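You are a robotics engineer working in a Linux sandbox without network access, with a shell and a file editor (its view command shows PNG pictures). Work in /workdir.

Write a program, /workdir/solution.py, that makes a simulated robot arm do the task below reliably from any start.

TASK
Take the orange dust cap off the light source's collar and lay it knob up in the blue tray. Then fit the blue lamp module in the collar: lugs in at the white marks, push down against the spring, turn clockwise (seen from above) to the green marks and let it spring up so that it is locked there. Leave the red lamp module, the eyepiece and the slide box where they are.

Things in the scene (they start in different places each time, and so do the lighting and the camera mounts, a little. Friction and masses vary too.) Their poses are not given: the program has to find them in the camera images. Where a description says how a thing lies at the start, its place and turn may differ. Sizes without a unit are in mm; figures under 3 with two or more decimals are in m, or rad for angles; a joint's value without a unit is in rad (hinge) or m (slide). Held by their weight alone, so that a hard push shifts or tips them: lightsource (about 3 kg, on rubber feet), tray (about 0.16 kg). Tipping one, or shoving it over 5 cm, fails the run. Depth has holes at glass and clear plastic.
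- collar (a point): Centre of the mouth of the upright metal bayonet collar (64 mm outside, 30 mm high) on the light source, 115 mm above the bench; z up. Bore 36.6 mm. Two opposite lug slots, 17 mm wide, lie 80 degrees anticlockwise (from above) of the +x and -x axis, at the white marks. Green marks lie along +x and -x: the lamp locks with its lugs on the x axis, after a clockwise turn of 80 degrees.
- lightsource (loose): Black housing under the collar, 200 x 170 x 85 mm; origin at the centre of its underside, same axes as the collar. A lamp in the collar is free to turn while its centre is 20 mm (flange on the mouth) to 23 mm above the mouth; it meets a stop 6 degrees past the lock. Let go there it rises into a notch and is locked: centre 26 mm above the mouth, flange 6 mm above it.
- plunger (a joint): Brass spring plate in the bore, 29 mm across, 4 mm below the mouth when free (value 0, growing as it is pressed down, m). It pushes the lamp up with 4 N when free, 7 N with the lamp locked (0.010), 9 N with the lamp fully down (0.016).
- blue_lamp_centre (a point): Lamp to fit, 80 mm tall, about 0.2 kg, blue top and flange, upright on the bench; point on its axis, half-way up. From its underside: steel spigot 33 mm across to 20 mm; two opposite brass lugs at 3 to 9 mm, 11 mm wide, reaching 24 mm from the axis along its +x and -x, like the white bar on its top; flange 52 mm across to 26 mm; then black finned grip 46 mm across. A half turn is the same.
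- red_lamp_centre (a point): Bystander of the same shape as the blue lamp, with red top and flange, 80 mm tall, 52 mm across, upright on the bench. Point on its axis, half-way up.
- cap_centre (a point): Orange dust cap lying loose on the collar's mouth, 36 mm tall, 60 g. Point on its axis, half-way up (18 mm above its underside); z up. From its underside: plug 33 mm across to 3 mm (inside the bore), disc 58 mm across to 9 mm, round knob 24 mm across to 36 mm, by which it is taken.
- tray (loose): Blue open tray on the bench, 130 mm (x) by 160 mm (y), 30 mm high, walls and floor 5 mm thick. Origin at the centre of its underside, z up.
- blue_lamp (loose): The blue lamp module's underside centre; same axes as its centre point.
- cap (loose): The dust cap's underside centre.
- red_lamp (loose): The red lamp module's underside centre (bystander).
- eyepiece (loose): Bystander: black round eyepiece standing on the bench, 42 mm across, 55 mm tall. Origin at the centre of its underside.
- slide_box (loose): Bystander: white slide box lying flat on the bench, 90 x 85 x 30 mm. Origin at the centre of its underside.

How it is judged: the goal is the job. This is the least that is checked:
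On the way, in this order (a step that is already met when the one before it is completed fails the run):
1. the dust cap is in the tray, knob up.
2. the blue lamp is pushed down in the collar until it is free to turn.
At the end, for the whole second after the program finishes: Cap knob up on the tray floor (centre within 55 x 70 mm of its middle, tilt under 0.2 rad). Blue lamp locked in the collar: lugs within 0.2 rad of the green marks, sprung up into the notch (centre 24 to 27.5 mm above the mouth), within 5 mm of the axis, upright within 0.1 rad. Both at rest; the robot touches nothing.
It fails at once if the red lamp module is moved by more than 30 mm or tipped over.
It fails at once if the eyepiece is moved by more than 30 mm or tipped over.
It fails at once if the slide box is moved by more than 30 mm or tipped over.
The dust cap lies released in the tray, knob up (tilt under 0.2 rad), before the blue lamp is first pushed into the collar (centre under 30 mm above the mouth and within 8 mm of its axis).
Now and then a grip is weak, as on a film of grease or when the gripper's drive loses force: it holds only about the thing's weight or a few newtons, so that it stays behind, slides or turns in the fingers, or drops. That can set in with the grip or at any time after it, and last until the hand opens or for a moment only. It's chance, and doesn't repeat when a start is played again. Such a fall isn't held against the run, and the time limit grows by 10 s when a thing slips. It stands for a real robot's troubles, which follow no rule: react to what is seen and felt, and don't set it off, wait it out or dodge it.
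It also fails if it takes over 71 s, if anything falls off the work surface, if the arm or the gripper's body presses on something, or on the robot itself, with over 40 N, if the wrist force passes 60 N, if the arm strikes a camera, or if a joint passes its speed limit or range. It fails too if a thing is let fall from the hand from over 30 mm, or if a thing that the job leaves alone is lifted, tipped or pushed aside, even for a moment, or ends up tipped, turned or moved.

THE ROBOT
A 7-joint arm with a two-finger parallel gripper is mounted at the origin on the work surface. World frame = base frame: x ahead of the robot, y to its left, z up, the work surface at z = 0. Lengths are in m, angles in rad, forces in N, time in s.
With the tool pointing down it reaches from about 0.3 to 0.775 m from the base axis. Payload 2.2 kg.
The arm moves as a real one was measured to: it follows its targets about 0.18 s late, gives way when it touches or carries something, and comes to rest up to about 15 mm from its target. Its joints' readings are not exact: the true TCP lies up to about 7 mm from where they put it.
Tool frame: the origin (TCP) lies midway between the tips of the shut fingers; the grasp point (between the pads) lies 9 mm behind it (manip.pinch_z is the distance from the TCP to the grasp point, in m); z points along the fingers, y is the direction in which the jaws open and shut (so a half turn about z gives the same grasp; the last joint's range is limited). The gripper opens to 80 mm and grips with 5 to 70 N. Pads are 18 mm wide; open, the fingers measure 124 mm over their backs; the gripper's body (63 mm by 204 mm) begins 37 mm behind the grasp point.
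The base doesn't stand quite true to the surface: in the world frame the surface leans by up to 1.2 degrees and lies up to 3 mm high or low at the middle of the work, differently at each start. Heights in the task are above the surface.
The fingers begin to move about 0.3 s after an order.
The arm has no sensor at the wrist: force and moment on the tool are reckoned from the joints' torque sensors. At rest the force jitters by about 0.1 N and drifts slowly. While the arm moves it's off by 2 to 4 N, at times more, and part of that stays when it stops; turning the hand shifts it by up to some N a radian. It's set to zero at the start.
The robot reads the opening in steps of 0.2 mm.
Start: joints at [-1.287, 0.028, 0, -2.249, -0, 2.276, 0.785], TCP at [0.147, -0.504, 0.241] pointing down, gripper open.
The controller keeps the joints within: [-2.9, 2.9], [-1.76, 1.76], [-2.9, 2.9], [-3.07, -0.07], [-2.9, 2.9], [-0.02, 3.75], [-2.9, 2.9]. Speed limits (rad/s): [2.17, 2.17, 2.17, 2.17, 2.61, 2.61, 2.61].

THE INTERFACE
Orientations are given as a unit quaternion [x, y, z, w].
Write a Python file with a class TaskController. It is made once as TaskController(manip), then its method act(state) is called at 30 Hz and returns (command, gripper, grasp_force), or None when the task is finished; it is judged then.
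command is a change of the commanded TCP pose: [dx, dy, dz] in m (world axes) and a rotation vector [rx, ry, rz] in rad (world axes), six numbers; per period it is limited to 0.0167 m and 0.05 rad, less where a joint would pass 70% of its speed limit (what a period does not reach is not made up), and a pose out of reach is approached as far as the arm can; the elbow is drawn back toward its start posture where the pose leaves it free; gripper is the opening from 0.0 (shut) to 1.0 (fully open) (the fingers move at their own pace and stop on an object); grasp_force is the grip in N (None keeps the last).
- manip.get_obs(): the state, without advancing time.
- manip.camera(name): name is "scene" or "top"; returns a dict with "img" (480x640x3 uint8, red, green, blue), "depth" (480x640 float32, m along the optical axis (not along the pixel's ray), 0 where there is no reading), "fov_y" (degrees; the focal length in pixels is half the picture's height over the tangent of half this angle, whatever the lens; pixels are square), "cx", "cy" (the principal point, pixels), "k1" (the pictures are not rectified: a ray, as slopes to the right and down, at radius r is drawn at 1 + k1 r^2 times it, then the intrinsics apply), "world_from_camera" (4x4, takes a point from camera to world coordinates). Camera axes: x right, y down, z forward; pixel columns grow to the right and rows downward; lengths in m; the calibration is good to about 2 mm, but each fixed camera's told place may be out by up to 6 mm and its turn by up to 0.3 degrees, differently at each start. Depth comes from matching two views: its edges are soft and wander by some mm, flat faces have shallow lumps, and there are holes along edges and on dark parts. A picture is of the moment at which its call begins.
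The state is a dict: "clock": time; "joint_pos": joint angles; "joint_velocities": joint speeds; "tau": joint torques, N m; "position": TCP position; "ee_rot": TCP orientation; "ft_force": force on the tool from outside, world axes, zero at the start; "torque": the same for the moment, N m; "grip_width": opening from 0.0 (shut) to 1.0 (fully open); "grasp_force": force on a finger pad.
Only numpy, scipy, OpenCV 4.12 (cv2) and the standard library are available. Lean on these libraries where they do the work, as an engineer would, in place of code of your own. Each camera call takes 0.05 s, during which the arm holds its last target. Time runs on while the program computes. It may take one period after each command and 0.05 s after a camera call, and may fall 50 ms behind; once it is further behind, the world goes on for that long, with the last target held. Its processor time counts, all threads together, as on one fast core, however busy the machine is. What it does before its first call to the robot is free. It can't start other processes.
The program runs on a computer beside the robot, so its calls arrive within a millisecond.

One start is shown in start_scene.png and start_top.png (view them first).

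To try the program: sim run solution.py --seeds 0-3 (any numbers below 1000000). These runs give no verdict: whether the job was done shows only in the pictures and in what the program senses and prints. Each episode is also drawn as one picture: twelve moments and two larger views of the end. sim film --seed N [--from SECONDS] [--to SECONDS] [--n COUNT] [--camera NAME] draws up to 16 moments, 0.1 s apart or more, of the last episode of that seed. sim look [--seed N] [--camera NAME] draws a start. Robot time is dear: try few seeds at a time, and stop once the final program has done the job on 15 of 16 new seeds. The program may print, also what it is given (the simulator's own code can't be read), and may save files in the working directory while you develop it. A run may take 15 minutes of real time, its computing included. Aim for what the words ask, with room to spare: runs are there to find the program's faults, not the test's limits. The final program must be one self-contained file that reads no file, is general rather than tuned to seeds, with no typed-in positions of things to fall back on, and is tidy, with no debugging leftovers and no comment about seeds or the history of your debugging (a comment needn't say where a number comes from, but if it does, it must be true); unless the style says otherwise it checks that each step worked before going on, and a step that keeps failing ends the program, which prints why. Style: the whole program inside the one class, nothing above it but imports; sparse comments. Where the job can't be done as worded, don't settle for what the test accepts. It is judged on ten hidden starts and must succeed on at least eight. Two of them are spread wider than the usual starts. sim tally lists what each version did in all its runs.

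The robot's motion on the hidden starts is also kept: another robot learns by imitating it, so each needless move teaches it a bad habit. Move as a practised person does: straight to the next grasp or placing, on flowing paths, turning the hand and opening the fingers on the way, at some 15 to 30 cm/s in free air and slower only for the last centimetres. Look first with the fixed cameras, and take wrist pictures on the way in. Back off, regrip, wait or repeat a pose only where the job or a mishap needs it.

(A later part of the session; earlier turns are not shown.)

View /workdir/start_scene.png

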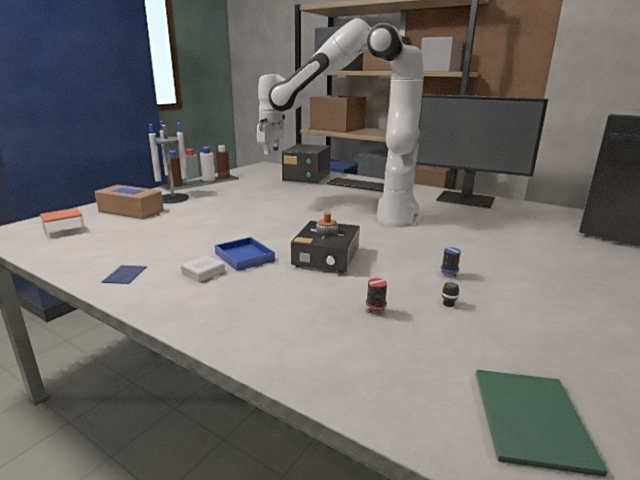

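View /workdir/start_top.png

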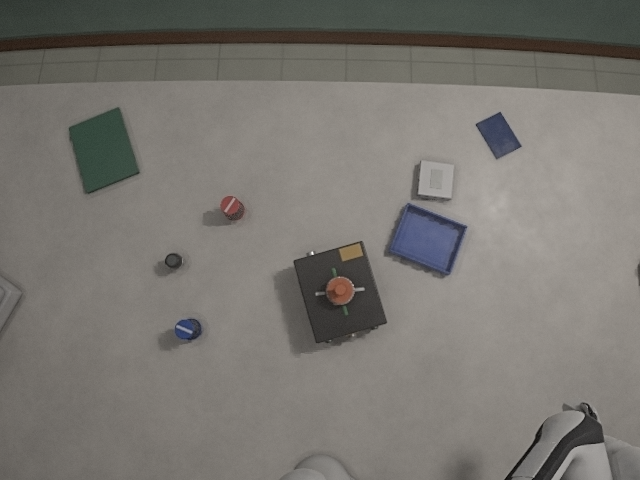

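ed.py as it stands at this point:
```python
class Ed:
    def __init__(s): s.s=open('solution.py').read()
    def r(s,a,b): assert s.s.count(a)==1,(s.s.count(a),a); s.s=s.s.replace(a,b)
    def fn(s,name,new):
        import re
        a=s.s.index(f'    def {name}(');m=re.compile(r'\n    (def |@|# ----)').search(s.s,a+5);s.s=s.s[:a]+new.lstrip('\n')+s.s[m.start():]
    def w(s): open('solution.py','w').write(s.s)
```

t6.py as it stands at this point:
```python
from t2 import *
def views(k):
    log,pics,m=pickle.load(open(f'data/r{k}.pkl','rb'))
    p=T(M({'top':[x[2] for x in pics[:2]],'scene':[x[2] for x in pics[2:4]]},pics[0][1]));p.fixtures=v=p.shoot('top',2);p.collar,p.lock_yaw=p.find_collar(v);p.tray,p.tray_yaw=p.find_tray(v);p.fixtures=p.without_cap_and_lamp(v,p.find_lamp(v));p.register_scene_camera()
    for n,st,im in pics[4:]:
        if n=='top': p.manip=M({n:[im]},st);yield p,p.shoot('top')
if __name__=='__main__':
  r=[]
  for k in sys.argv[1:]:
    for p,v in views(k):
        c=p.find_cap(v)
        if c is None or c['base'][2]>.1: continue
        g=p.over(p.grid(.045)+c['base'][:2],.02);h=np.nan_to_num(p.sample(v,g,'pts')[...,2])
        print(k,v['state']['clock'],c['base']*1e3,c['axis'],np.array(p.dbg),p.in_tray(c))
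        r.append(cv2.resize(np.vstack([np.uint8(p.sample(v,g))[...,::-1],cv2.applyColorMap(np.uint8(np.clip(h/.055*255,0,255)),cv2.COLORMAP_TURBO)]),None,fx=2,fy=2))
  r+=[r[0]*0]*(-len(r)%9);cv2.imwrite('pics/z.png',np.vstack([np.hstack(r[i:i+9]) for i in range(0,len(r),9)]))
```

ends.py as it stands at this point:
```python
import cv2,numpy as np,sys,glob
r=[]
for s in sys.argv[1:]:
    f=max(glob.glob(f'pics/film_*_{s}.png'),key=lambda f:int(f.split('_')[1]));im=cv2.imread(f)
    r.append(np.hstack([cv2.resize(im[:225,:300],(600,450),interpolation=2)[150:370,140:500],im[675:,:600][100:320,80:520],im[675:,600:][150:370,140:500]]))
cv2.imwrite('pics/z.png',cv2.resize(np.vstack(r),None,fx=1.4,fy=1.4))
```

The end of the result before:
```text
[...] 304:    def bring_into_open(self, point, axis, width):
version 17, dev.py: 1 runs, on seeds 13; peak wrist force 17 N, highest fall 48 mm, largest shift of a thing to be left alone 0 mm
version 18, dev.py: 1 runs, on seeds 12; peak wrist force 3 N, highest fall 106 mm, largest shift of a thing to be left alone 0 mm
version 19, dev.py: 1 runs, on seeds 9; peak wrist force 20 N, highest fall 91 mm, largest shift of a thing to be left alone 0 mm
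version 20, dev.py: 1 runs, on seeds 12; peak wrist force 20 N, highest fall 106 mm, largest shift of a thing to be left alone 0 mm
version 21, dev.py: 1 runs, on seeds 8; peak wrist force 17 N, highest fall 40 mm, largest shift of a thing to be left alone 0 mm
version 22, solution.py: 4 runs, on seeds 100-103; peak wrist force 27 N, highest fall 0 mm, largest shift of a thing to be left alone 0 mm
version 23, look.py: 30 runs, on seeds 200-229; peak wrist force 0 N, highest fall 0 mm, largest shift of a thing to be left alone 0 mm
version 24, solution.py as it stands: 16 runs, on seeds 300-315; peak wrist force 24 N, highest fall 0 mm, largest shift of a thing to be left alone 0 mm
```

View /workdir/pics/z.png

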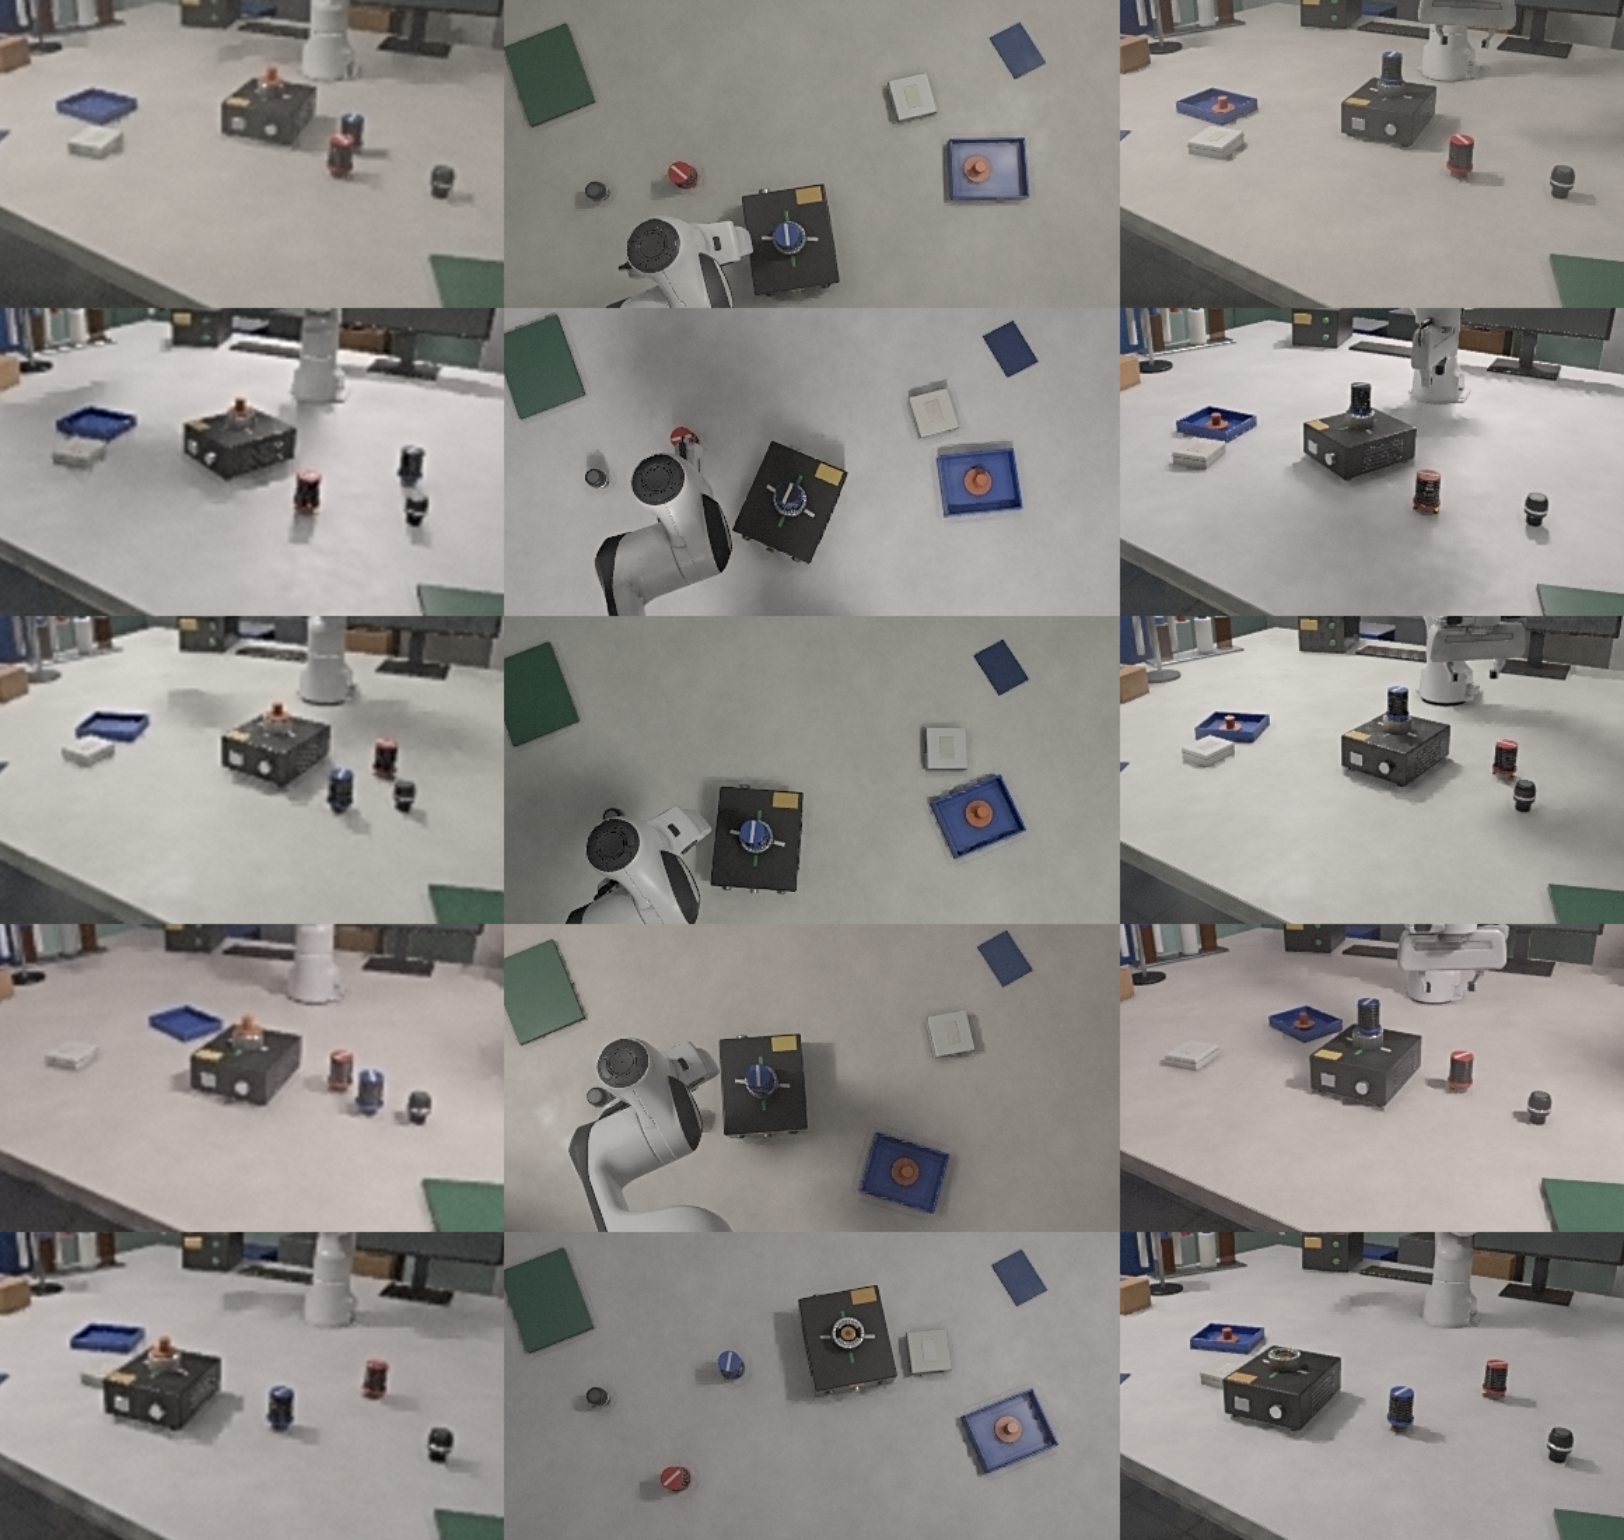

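```bash
cd /workdir; python3 - <<'E'
import cv2,numpy as np,glob
from scipy import ndimage as N
r=[]
for s in(315,311,304,102,314,300):
    f=max(glob.glob(f'pics/film_*_{s}.png'),key=lambda f:int(f.split('_')[1]));b=cv2.imread(f)[675:,:600][90:330,120:520];im=np.float32(b[...,::-1])
    h,sa,v=cv2.split(cv2.cvtColor(im,cv2.COLOR_RGB2HSV));w=im[...,0]-im[...,2]
    tint=np.median(w);o=(h>7)&(h<28)&(w>tint+20)
    l,n=N.label(o[:,230:]);m=l==np.argmax(np.bincount(l.ravel())[1:])+1
    print(s,'tint',tint,'cap sat',np.percentile(sa[:,230:][m],[20,50,80]).round(2),'warm',np.percentile(w[:,230:][m],[20,50,80]),'hue',np.percentile(h[:,230:][m],[10,50,90]).round(),m.sum())
    mk=lambda o,bl:np.uint8(np.dstack([bl,o*.5,o])*255)
    r.append(np.hstack([b,mk((h>7)&(h<28)&(sa>.3)&(v>45),im[...,2]>1.18*im[...,0]+5),mk(o,w<tint-14)]))
cv2.imwrite('pics/z.png',np.vstack(r))
E
```

View /workdir/pics/z.png

```text
315 tint 5.0 cap sat [0.24 0.28 0.34] warm [36. 41. 45.] hue [11. 16. 17.] 212
311 tint 10.0 cap sat [0.28 0.35 0.4 ] warm [43. 51. 59.] hue [12. 16. 18.] 240
304 tint 11.0 cap sat [0.38 0.45 0.49] warm [50. 62. 69.] hue [11. 16. 18.] 226
102 tint 8.0 cap sat [0.35 0.41 0.46] warm [46.8 56.  64. ] hue [10. 15. 16.] 225
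314 tint 11.0 cap sat [0.43 0.47 0.53] warm [38. 44. 48.] hue [16. 19. 20.] 200
300 tint 7.0 cap sat [0.37 0.46 0.5 ] warm [45. 59. 62.] hue [11. 19. 20.] 252
```

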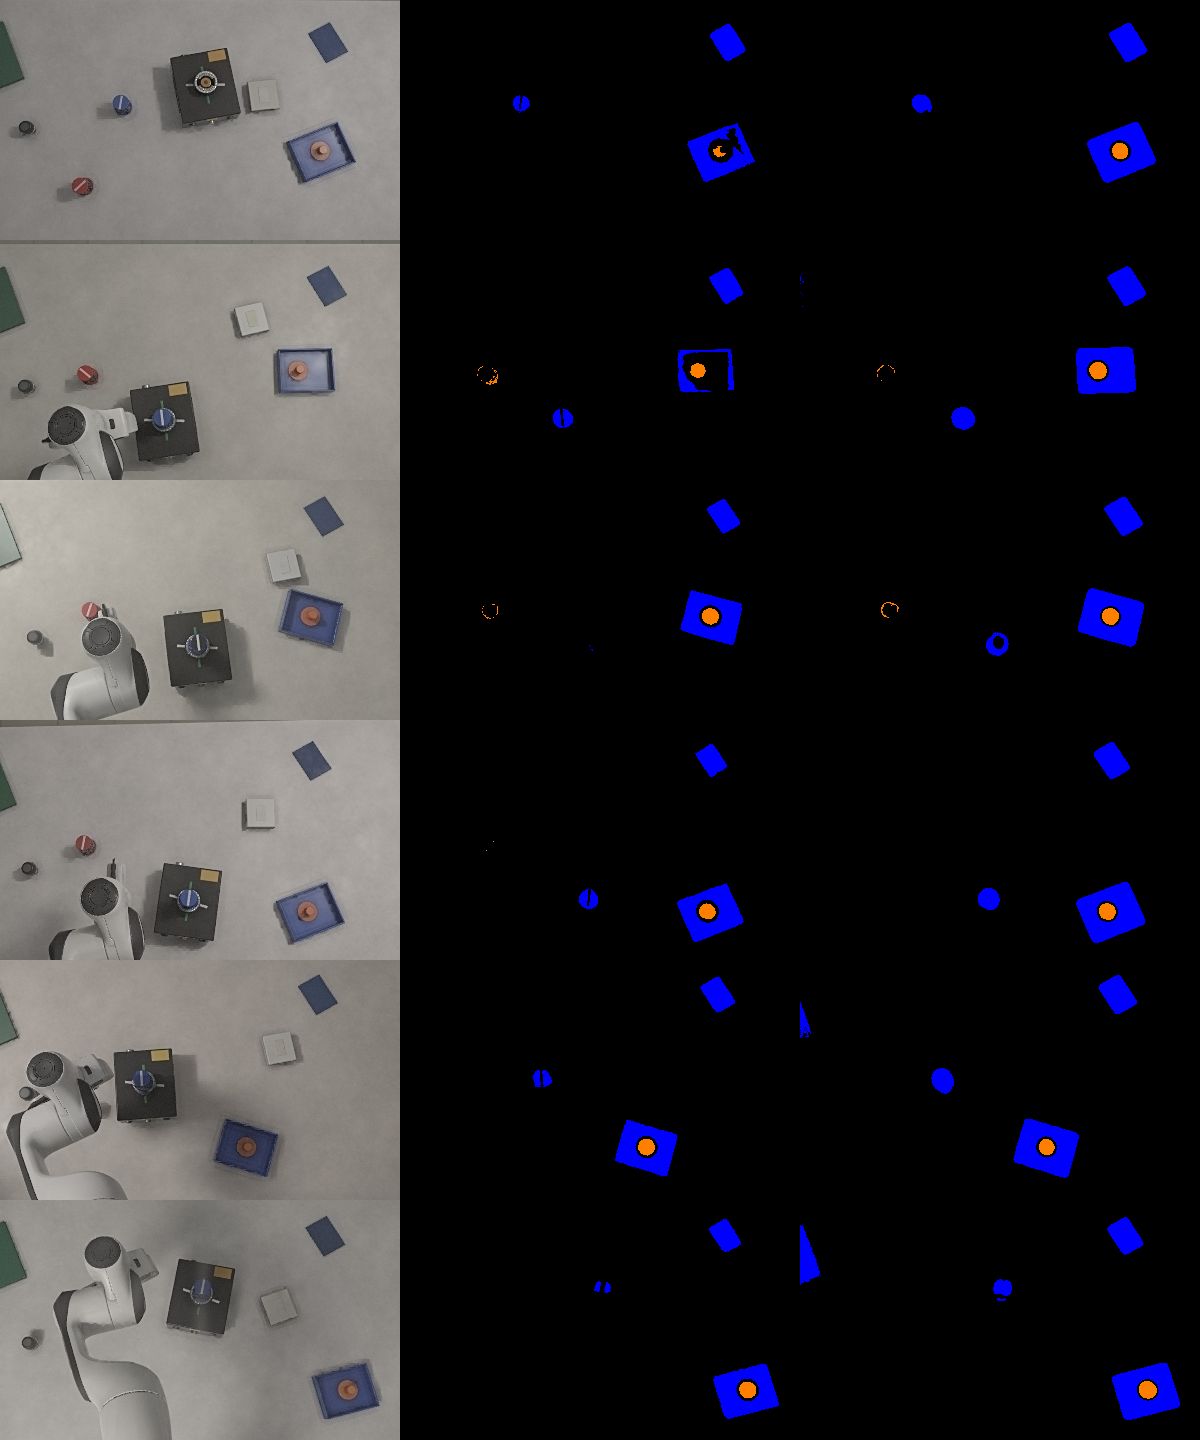

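```bash
cd /workdir; python3 - <<'E'
from ed import Ed
e=Ed()
e.r('''        pts, img = view["pts"], view["img"]
        blue = img[..., 2] > 1.18 * img[..., 0] + 5
''','''        pts, blue = view["pts"], self.warmth(view) < -14
''')
e.r('''        hue, saturation, value = cv2.split(cv2.cvtColor(view["img"], cv2.COLOR_RGB2HSV))
        orange = (hue > 7) & (hue < 28) & (saturation > 0.3) & (value > 45)
        warmth = view["img"][..., 0] - view["img"][..., 2]
''','''        hue, warmth = cv2.cvtColor(view["img"], cv2.COLOR_RGB2HSV)[..., 0], self.warmth(view)
        orange = (hue > 7) & (hue < 28) & (warmth > 14)
''')
e.r('''    def find_tray(self''','''    def warmth(self, view):
        """Red less blue, balanced on the bench; unlike saturation it survives glare."""
        red, _, blue = np.median(view["img"][::8, ::8][self.in_reach(view["pts"][::8, ::8])], 0)
        return view["img"][..., 0] - view["img"][..., 2] * (red / blue)

    def find_tray(self''')
e.r('0.04 < long < 0.085','0.038 < long < 0.085')
e.w()
E
cat > t10.py <<'E'
from t6 import *
import time
for i in range(8):
    p=T(M(pickle.load(open(f'data/s{i}.pkl','rb'))));v=p.fixtures=p.shoot('top',2);c,_=p.find_collar(v);print(i,p.find_tray(v)[0]*1e3,(p.find_cap(v)['base']-np.r_[c,.112])*1e3)
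for k in sys.argv[1:]:
    o=[]
    for p,v in views(k):
        c=p.find_cap(v);o.append('-' if c is None else 'T' if p.in_tray(c) and c['axis'][2]==1 else '(%.0f,%.0f,%.0f|%.2f)'%(*c['base']*1e3,c['axis'][2]))
    print(k,*o)
E
OMP_NUM_THREADS=1 python3 t10.py capdrop8 lampdrop9 363349 357985 347240 368243 350886 388174 396436 401490 344790; sim run solution.py --seeds 315 | grep -v drawn; sim run solution.py --seeds 311 | grep -v drawn
```

```text
0 [ 509.71 -379.59] [-1.12  0.68 -0.5 ]
1 [ 479.24 -343.63] [ 0.5   0.59 -1.96]
2 [ 531.3  -244.18] [ 0.29  0.8  -2.13]
3 [ 552.7  -377.39] [ 0.43  0.36 -2.49]
4 [ 511.55 -413.93] [-0.67 -0.54 -1.72]
5 [ 554.07 -370.9 ] [ 0.33  1.36 -2.79]
6 [ 338.77 -253.26] [-1.89  0.21 -1.31]
7 [ 604.02 -313.68] [-0.13 -0.4  -0.27]
seed 315: ran (23.18 s)
  peaks (forces smoothed over 0.04 s; joint_speed as a share of its limit): {'wrist_N': 17.6, 'joint_speed': 0.48}
  printed:
    Done: cap in the tray, lamp locked +0.7 degrees from the green marks, its centre 24.6 mm above the mouth.
1 run
seed 311: ran (22.32 s)
  peaks (forces smoothed over 0.04 s; joint_speed as a share of its limit): {'wrist_N': 24.97, 'joint_speed': 0.64}
  printed:
    Done: cap in the tray, lamp locked -1.5 degrees from the green marks, its centre 25.0 mm above the mouth.
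1 run
Traceback (most recent call last):
  File "/workdir/t10.py", line 7, in <module>
    for p,v in views(k):
               ~~~~~^^^
  File "/workdir/t6.py", line 4, in views
    p=T(M({'top':[x[2] for x in pics[:2]],'scene':[x[2] for x in pics[2:4]]},pics[0][1]));p.fixtures=v=p.shoot('top',2);p.collar,p.lock_yaw=p.find_collar(v);p.tray,p.tray_yaw=p.find_tray(v);p.fixtures=p.without_cap_and_lamp(v,p.find_lamp(v));p.register_scene_camera()
                                                                                                                                                                                                         ^^^^^^^^^^^^^^^^^^^^^^
AttributeError: 'TaskController' object has no attribute 'without_cap_and_lamp'
```

```bash
cd /workdir; sed -i 's/p.without_cap_and_lamp(v,p.find_lamp(v))/p.erased(v,p.over(p.collar,.115),.03)/' t6.py; OMP_NUM_THREADS=1 python3 t10.py capdrop8 lampdrop9 363349 357985 347240 368243 350886 388174 396436 401490 344790 | tail -11
```

```text
capdrop8 - (495,-130,23|-0.50) (495,-130,21|-0.52) (495,-129,26|-0.55) (495,-130,24|-0.51) (495,-130,23|-0.50) (495,-129,24|-0.56) - (482,-125,25|-0.51) (481,-125,27|-0.53) (417,285,56|-0.36) (486,-131,27|-0.51) (486,-131,25|-0.53) (417,285,52|-0.07) (489,-136,24|-0.52) (489,-136,25|-0.52)
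lampdrop9 (546,-130,112|1.00) T T T T T T T T T T - -
363349 (713,-2,110|1.00) T T T T
357985 (558,112,109|1.00) T T T T
347240 (561,-83,109|1.00) T T - -
368243 (595,162,113|-0.07) T T T T T T T
350886 (609,-59,110|1.00) (427,-124,25|-0.48) (427,-124,26|-0.47) (427,-124,24|-0.49) (427,-124,26|-0.48) (615,247,11|0.12) (386,135,26|-0.54) (386,136,27|-0.58) (387,136,28|-0.59) (391,139,6|1.00) (388,134,27|-0.59) T T T T
388174 - (514,-112,-3|1.00) (514,-112,-1|1.00) (436,266,14|0.05) T T T T
396436 (503,98,113|-0.07) (455,-126,-1|1.00) (455,-126,-3|1.00) - T T T T
401490 (530,-121,113|1.00) T T - -
344790 (508,-85,110|1.00) T T T T
```

```bash
cd /workdir; python3 - <<'E'
from ed import Ed
e=Ed()
e.r('''            _, long, _, _ = self.outline(view["pts"][blob])
            if not 0.038 < long < 0.085:
''','''            xy, long, _, _ = self.outline(view["pts"][blob])
            bystander = np.mean(self.warmth(self.fixtures)[blob] > 8) > 0.7 and np.linalg.norm(xy - self.collar) > 0.04
            if bystander or not 0.038 < long < 0.085:
''')
e.w()
E
OMP_NUM_THREADS=1 python3 t10.py capdrop8 350886 388174 396436 | tail -4; awk 'length>120' solution.py; md5sum solution.py; sim run solution.py --seeds 400-405 | grep -vE "drawn|printed"; python3 ends.py 400 401 402 403 404 405
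```

View /workdir/pics/z.png

```text
8d0e7f59dd804ad9f4b7ef786b244fee  solution.py
seed 400: ran (22.92 s)
  peaks (forces smoothed over 0.04 s; joint_speed as a share of its limit): {'wrist_N': 15.5, 'joint_speed': 0.48}
    Done: cap in the tray, lamp locked -0.2 degrees from the green marks, its centre 26.1 mm above the mouth.
seed 401: ran (22.58 s)
  peaks (forces smoothed over 0.04 s; joint_speed as a share of its limit): {'wrist_N': 19.7, 'joint_speed': 0.47}
    Done: cap in the tray, lamp locked +0.2 degrees from the green marks, its centre 25.7 mm above the mouth.
seed 402: ran (23.62 s)
  peaks (forces smoothed over 0.04 s; joint_speed as a share of its limit): {'wrist_N': 15.18, 'joint_speed': 0.48}
    Done: cap in the tray, lamp locked -0.3 degrees from the green marks, its centre 28.1 mm above the mouth.
seed 403: ran (21.85 s)
  peaks (forces smoothed over 0.04 s; joint_speed as a share of its limit): {'wrist_N': 16.95, 'joint_speed': 0.66}
    Done: cap in the tray, lamp locked -1.2 degrees from the green marks, its centre 23.3 mm above the mouth.
seed 404: ran (20.78 s)
  peaks (forces smoothed over 0.04 s; joint_speed as a share of its limit): {'wrist_N': 21.78, 'joint_speed': 0.51}
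    Done: cap in the tray, lamp locked +1.4 degrees from the green marks, its centre 26.9 mm above the mouth.
seed 405: ran (24.08 s)
  peaks (forces smoothed over 0.04 s; joint_speed as a share of its limit): {'wrist_N': 18.6, 'joint_speed': 0.48}
    Done: cap in the tray, lamp locked -0.3 degrees from the green marks, its centre 27.2 mm above the mouth.
6 run
Traceback (most recent call last):
  File "/workdir/t10.py", line 4, in <module>
    p=T(M(pickle.load(open(f'data/s{i}.pkl','rb'))));v=p.fixtures=p.shoot('top',2);c,_=p.find_collar(v);print(i,p.find_tray(v)[0]*1e3,(p.find_cap(v)['base']-np.r_[c,.112])*1e3)
                                                                                                                                       ~~~~~~~~~~^^^
  File "/workdir/solution.py", line 835, in find_cap
    bystander = np.mean(self.warmth(self.fixtures)[blob] > 8) > 0.7 and np.linalg.norm(xy - self.collar) > 0.04
                                                                                            ^^^^^^^^^^^
AttributeError: 'TaskController' object has no attribute 'collar'
```

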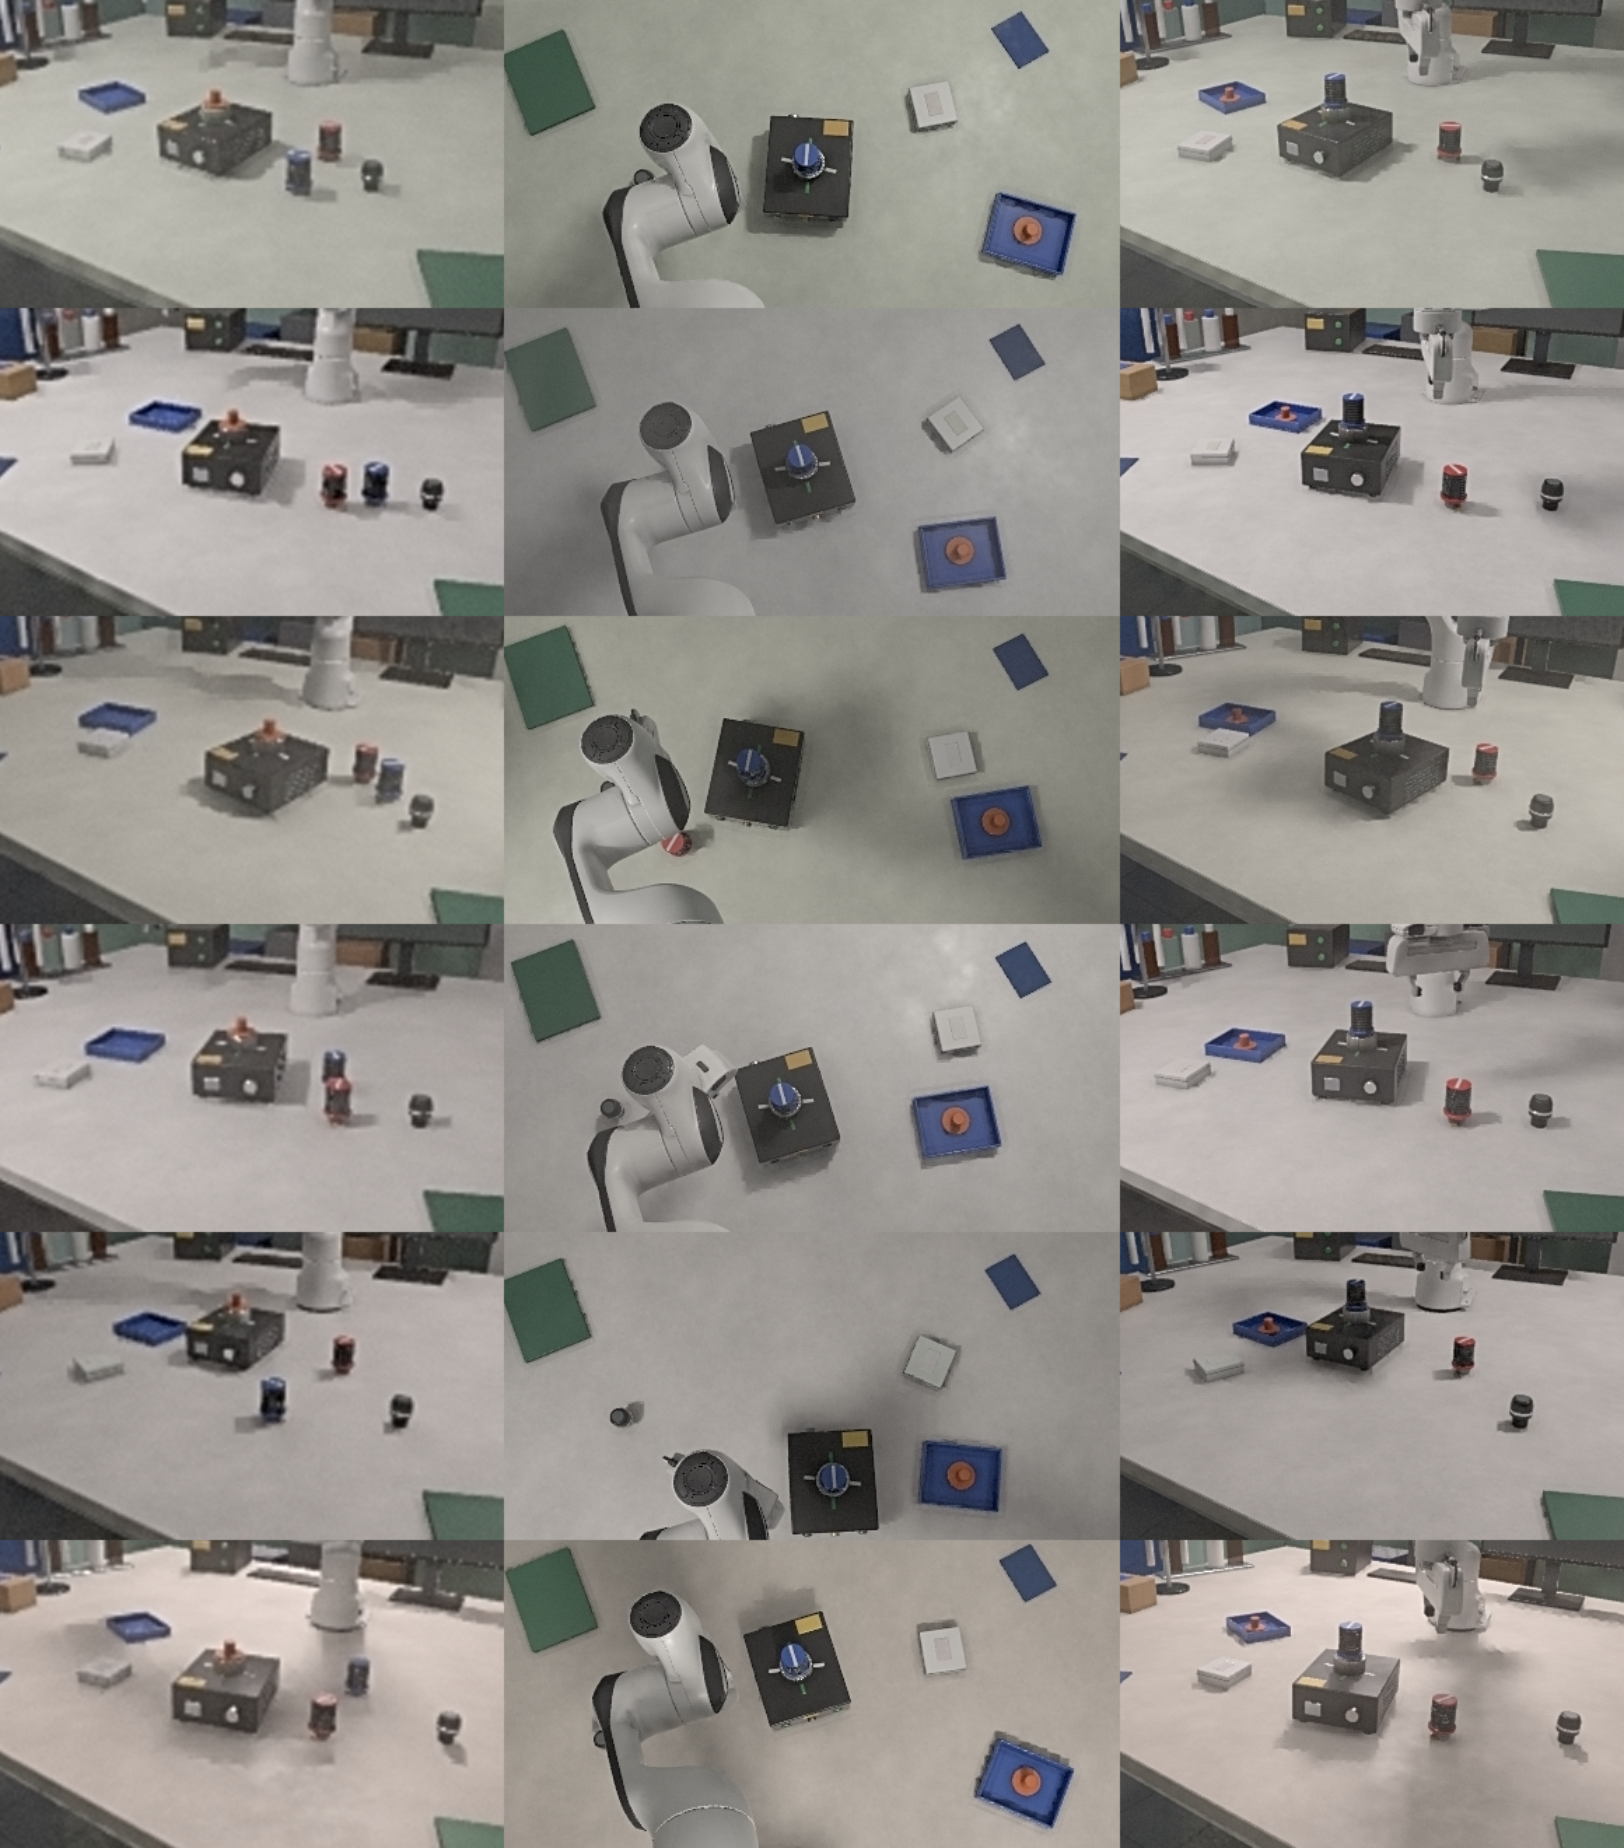

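```bash
cd /workdir; sed -i 's/c,_=p.find_collar(v);print/c,_=p.find_collar(v);p.collar=c;print/' t10.py; OMP_NUM_THREADS=1 python3 t10.py capdrop8 350886 388174 396436 | tail -5
(cat solution.py; cat <<'E'
_l,_k=TaskController.lock,TaskController.locked
def fh(s): return np.mean([s.flange_height(s.shoot('scene'),s.collar,.087,.123) for _ in range(3)])
def lock(s,y):
    s.down=fh(s); yield from _l(s,y)
def locked(s,l):
    print('flange rose %.1f mm from fully down'%(1e3*(fh(s)-s.down))); return _k(s,l)
TaskController.lock,TaskController.locked=lock,locked
E
) > dev.py; sim run dev.py --seeds 403 | grep -E "rose|Done"; sim run solution.py --seeds 406-410 | grep -vE "drawn|printed"; python3 ends.py 406 407 408 409 410
```

View /workdir/pics/z.png

```text
7 [ 604.02 -313.68] [-0.13 -0.4  -0.27]
capdrop8 - (495,-130,23|-0.50) (495,-130,21|-0.52) (495,-129,26|-0.55) (495,-130,24|-0.51) (495,-130,23|-0.50) (495,-129,24|-0.56) - (482,-125,25|-0.51) (481,-125,27|-0.53) - (486,-131,27|-0.51) (486,-131,25|-0.53) - (489,-136,24|-0.52) (489,-136,25|-0.52)
350886 (609,-59,110|1.00) (427,-124,25|-0.48) (427,-124,26|-0.47) (427,-124,24|-0.49) (427,-124,26|-0.48) - (386,135,26|-0.54) (386,136,27|-0.58) (387,136,28|-0.59) (391,139,6|1.00) (388,134,27|-0.59) T T T T
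388174 - (514,-112,-3|1.00) (514,-112,-1|1.00) - T T T T
396436 (503,98,113|-0.07) (455,-126,-1|1.00) (455,-126,-3|1.00) - T T T T
    flange rose 4.5 mm from fully down
    Done: cap in the tray, lamp locked -1.3 degrees from the green marks, its centre 23.3 mm above the mouth.
seed 406: ran (22.42 s)
  peaks (forces smoothed over 0.04 s; joint_speed as a share of its limit): {'wrist_N': 20.61, 'joint_speed': 0.47}
    Done: cap in the tray, lamp locked -0.2 degrees from the green marks, its centre 28.1 mm above the mouth.
seed 407: ran (22.85 s)
  peaks (forces smoothed over 0.04 s; joint_speed as a share of its limit): {'wrist_N': 26.18, 'joint_speed': 0.47}
    Done: cap in the tray, lamp locked +0.5 degrees from the green marks, its centre 25.3 mm above the mouth.
seed 408: ran (21.85 s)
  peaks (forces smoothed over 0.04 s; joint_speed as a share of its limit): {'wrist_N': 17.23, 'joint_speed': 0.48}
    Done: cap in the tray, lamp locked -0.2 degrees from the green marks, its centre 25.8 mm above the mouth.
seed 409: ran (22.85 s)
  peaks (forces smoothed over 0.04 s; joint_speed as a share of its limit): {'wrist_N': 17.12, 'joint_speed': 0.48}
    Done: cap in the tray, lamp locked -0.2 degrees from the green marks, its centre 26.9 mm above the mouth.
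seed 410: ran (23.15 s)
  peaks (forces smoothed over 0.04 s; joint_speed as a share of its limit): {'wrist_N': 16.71, 'joint_speed': 0.48}
    Done: cap in the tray, lamp locked -0.3 degrees from the green marks, its centre 26.9 mm above the mouth.
5 run
```

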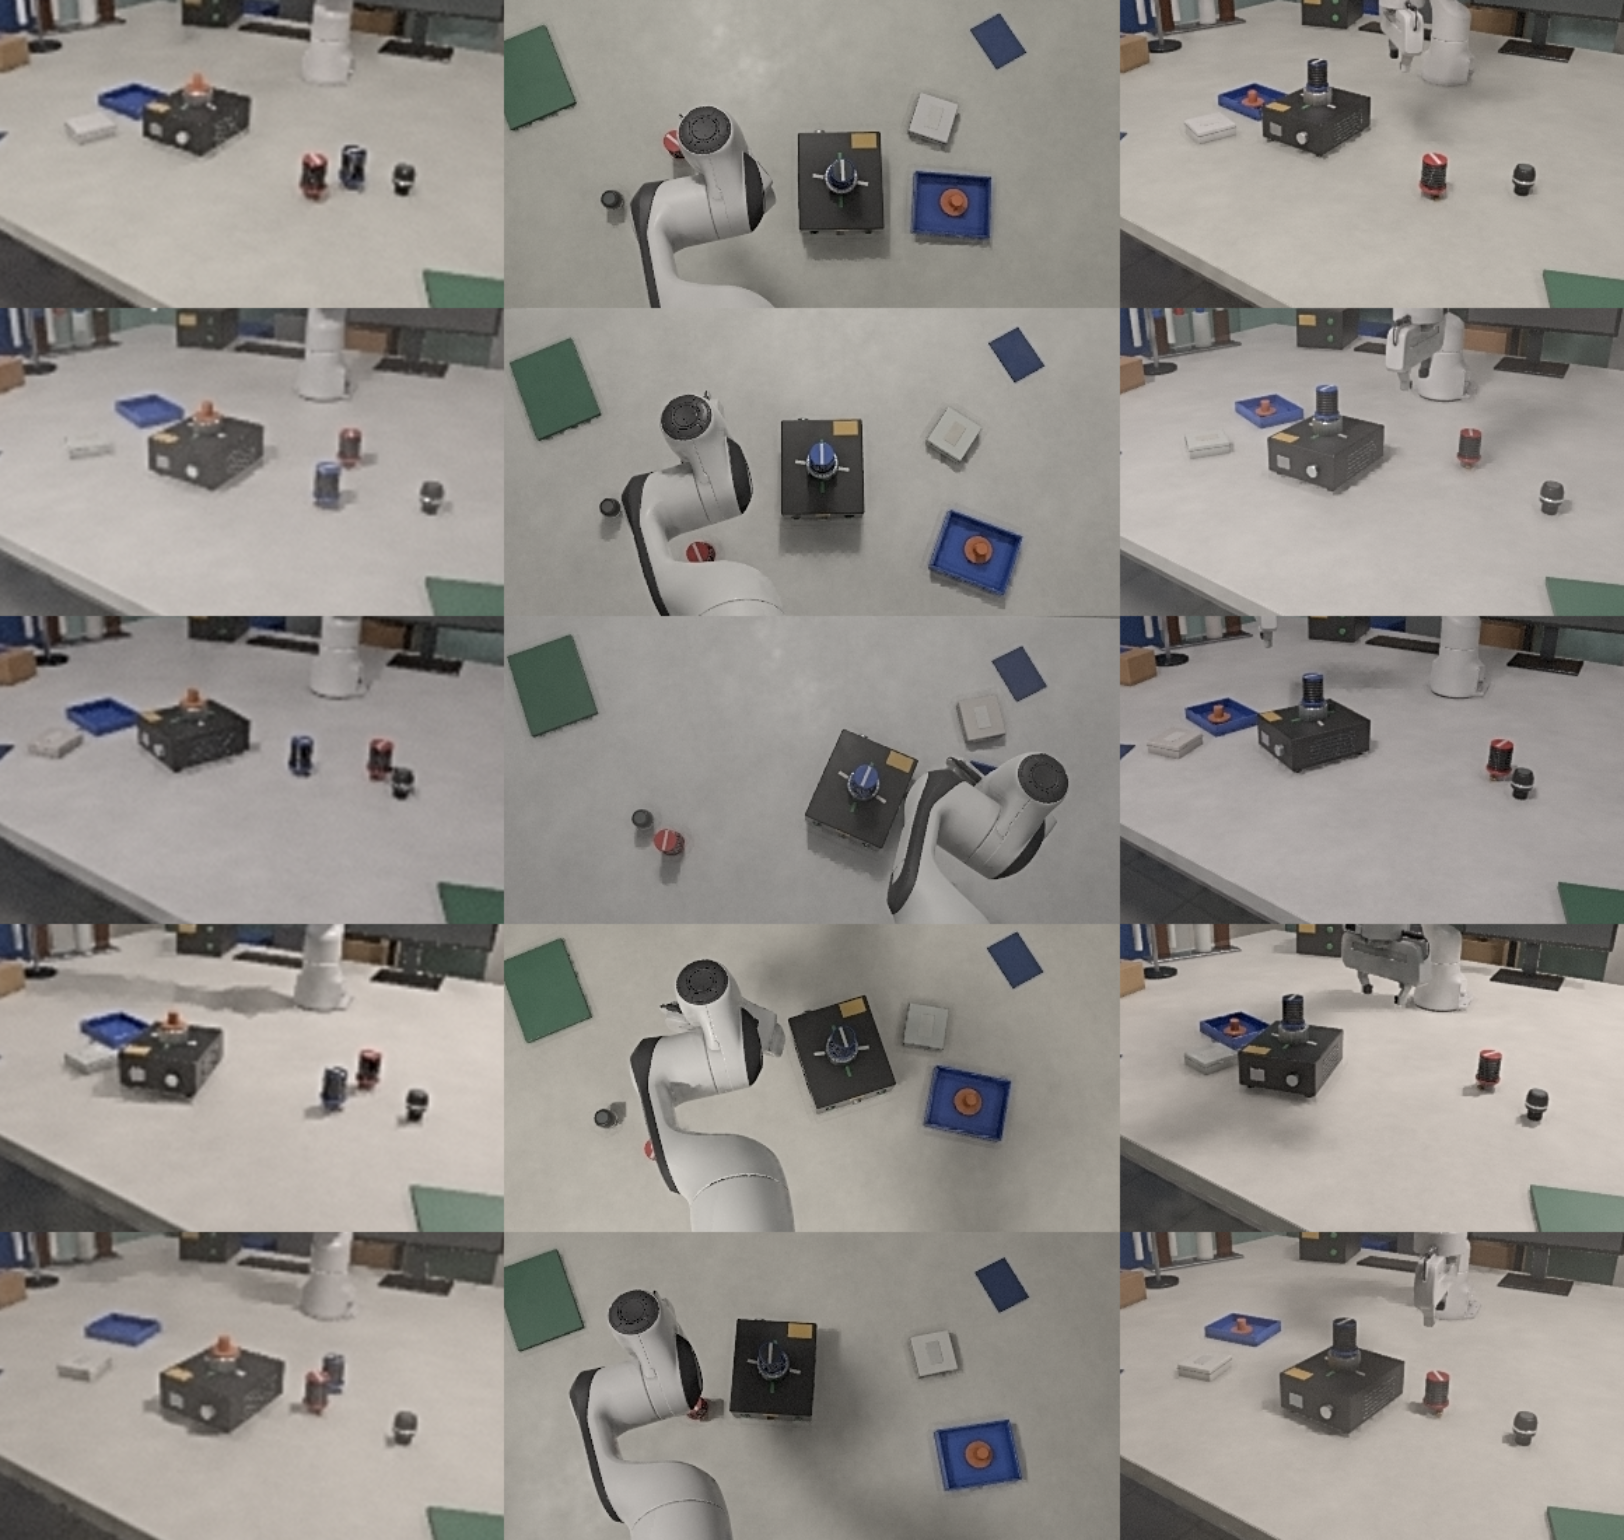

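```bash
cd /workdir; sim run solution.py --seeds 411-415 | grep -vE "drawn|printed"; python3 ends.py 411 412 413 414 415; md5sum solution.py; sim tally
```

View /workdir/pics/z.png

```text
seed 411: ran (22.22 s)
  peaks (forces smoothed over 0.04 s; joint_speed as a share of its limit): {'wrist_N': 18.68, 'joint_speed': 0.5}
    Done: cap in the tray, lamp locked -1.2 degrees from the green marks, its centre 26.2 mm above the mouth.
seed 412: ran (22.15 s)
  peaks (forces smoothed over 0.04 s; joint_speed as a share of its limit): {'wrist_N': 16.19, 'joint_speed': 0.48}
    Done: cap in the tray, lamp locked -1.0 degrees from the green marks, its centre 25.3 mm above the mouth.
seed 413: ran (21.52 s)
  peaks (forces smoothed over 0.04 s; joint_speed as a share of its limit): {'wrist_N': 27.45, 'joint_speed': 0.5}
    Done: cap in the tray, lamp locked +0.3 degrees from the green marks, its centre 26.6 mm above the mouth.
seed 414: ran (22.88 s)
  peaks (forces smoothed over 0.04 s; joint_speed as a share of its limit): {'wrist_N': 15.57, 'joint_speed': 0.48}
    Done: cap in the tray, lamp locked -0.2 degrees from the green marks, its centre 26.7 mm above the mouth.
seed 415: ran (21.48 s)
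  peaks (forces smoothed over 0.04 s; joint_speed as a share of its limit): {'wrist_N': 24.71, 'joint_speed': 0.51}
    Done: cap in the tray, lamp locked -0.2 degrees from the green marks, its centre 26.3 mm above the mouth.
5 run
8d0e7f59dd804ad9f4b7ef786b244fee  solution.py
versions 1-15: 26 runs
version 16, dev.py: 1 runs, on seeds 12; peak wrist force 4 N, highest fall 106 mm, largest shift of a thing to be left alone 0 mm
version 17, dev.py: 1 runs, on seeds 13; peak wrist force 17 N, highest fall 48 mm, largest shift of a thing to be left alone 0 mm
version 18, dev.py: 1 runs, on seeds 12; peak wrist force 3 N, highest fall 106 mm, largest shift of a thing to be left alone 0 mm
version 19, dev.py: 1 runs, on seeds 9; peak wrist force 20 N, highest fall 91 mm, largest shift of a thing to be left alone 0 mm
version 20, dev.py: 1 runs, on seeds 12; peak wrist force 20 N, highest fall 106 mm, largest shift of a thing to be left alone 0 mm
version 21, dev.py: 1 runs, on seeds 8; peak wrist force 17 N, highest fall 40 mm, largest shift of a thing to be left alone 0 mm
version 22, solution.py: 4 runs, on seeds 100-103; peak wrist force 27 N, highest fall 0 mm, largest shift of a thing to be left alone 0 mm
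version 23, look.py: 30 runs, on seeds 200-229; peak wrist force 0 N, highest fall 0 mm, largest shift of a thing to be left alone 0 mm
version 24, solution.py: 16 runs, on seeds 300-315; peak wrist force 24 N, highest fall 0 mm, largest shift of a thing to be left alone 0 mm
version 25, solution.py: 2 runs, on seeds 311,315; peak wrist force 25 N, highest fall 0 mm, largest shift of a thing to be left alone 0 mm
version 26, solution.py as it stands: 16 runs, on seeds 400-415; peak wrist force 27 N, highest fall 0 mm, largest shift of a thing to be left alone 0 mm
version 27, dev.py: 1 runs, on seeds 403; peak wrist force 17 N, highest fall 0 mm, largest shift of a thing to be left alone 0 mm
```

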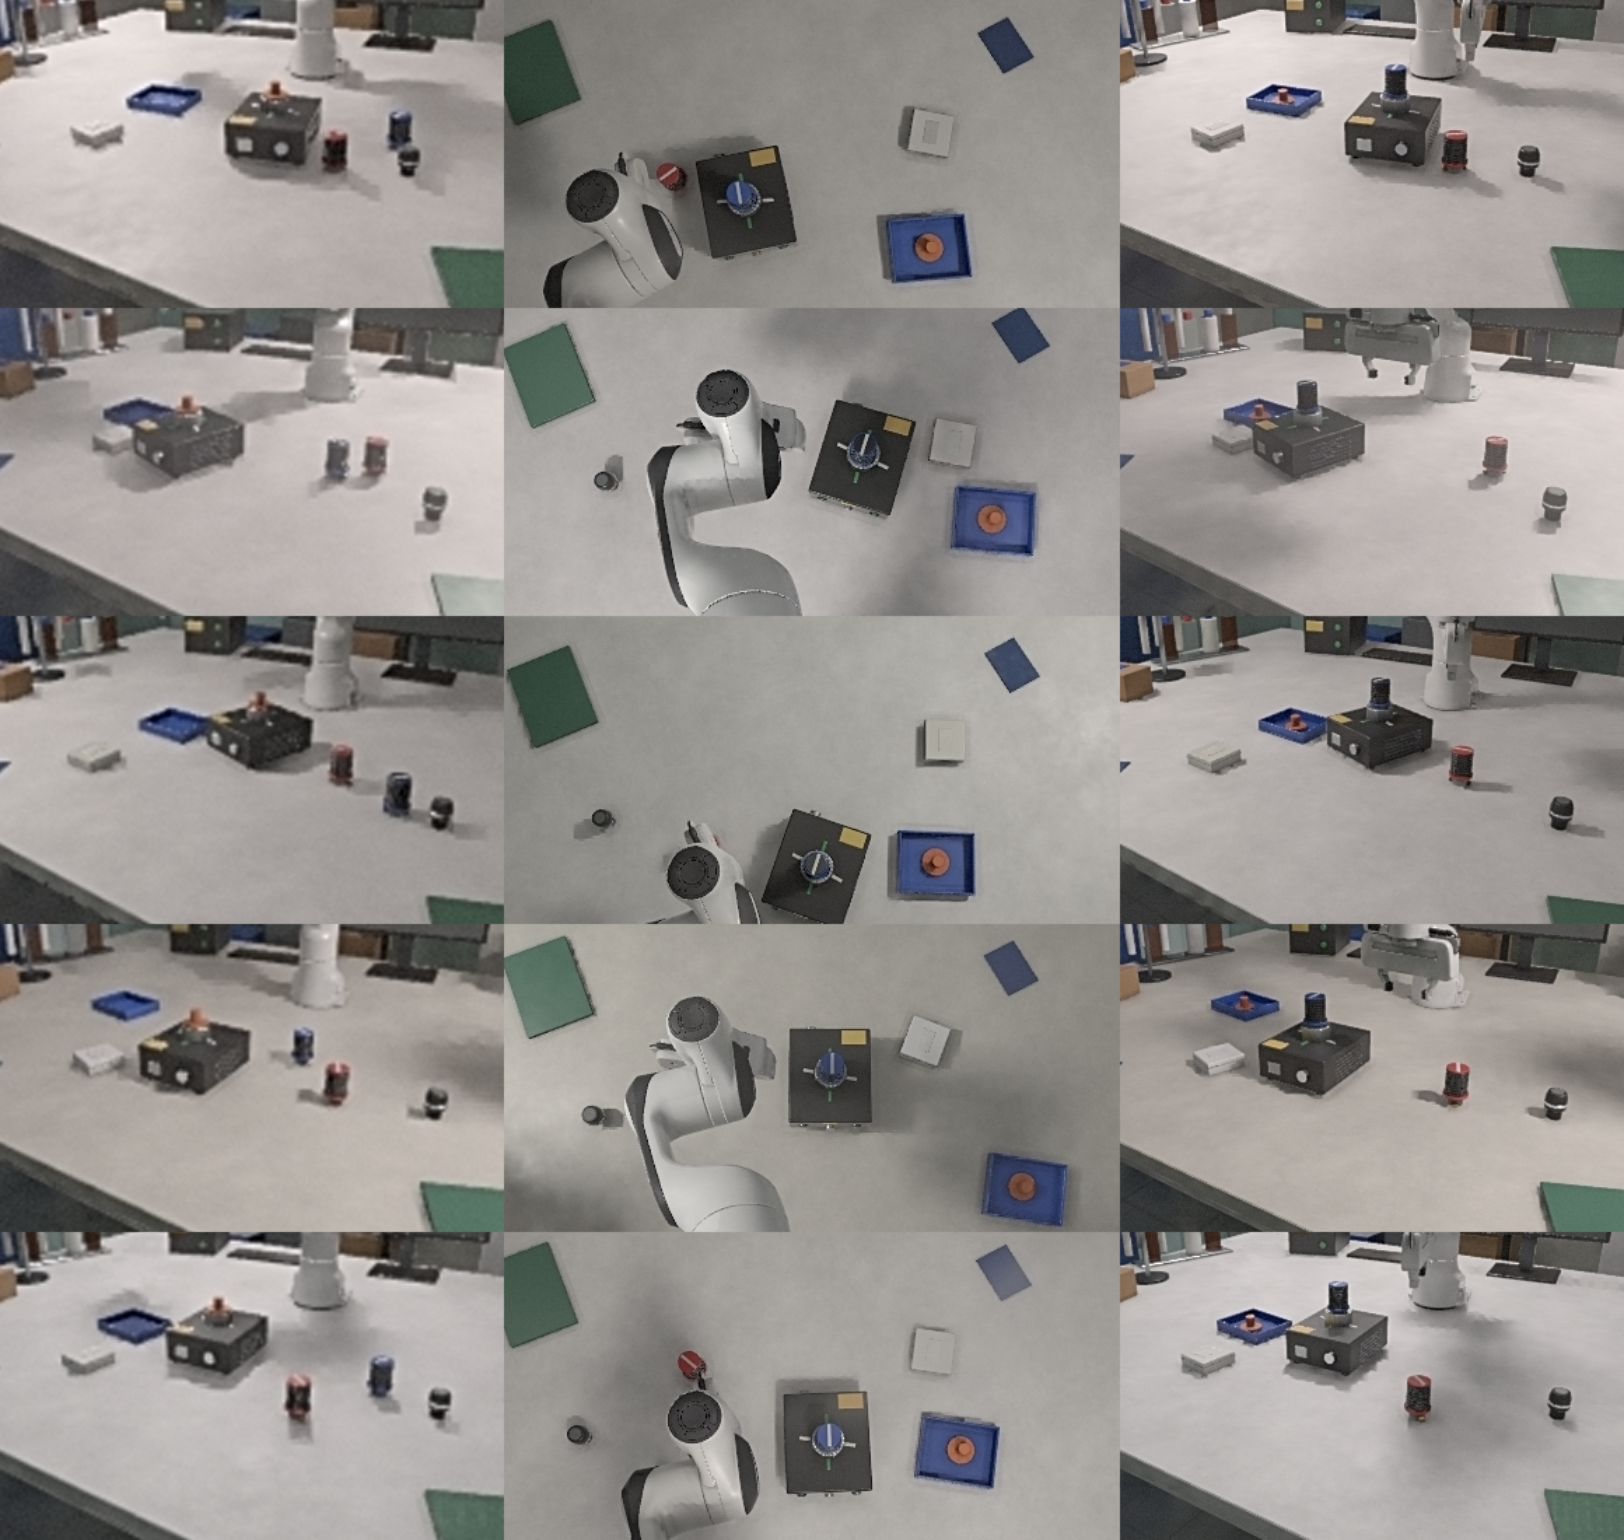

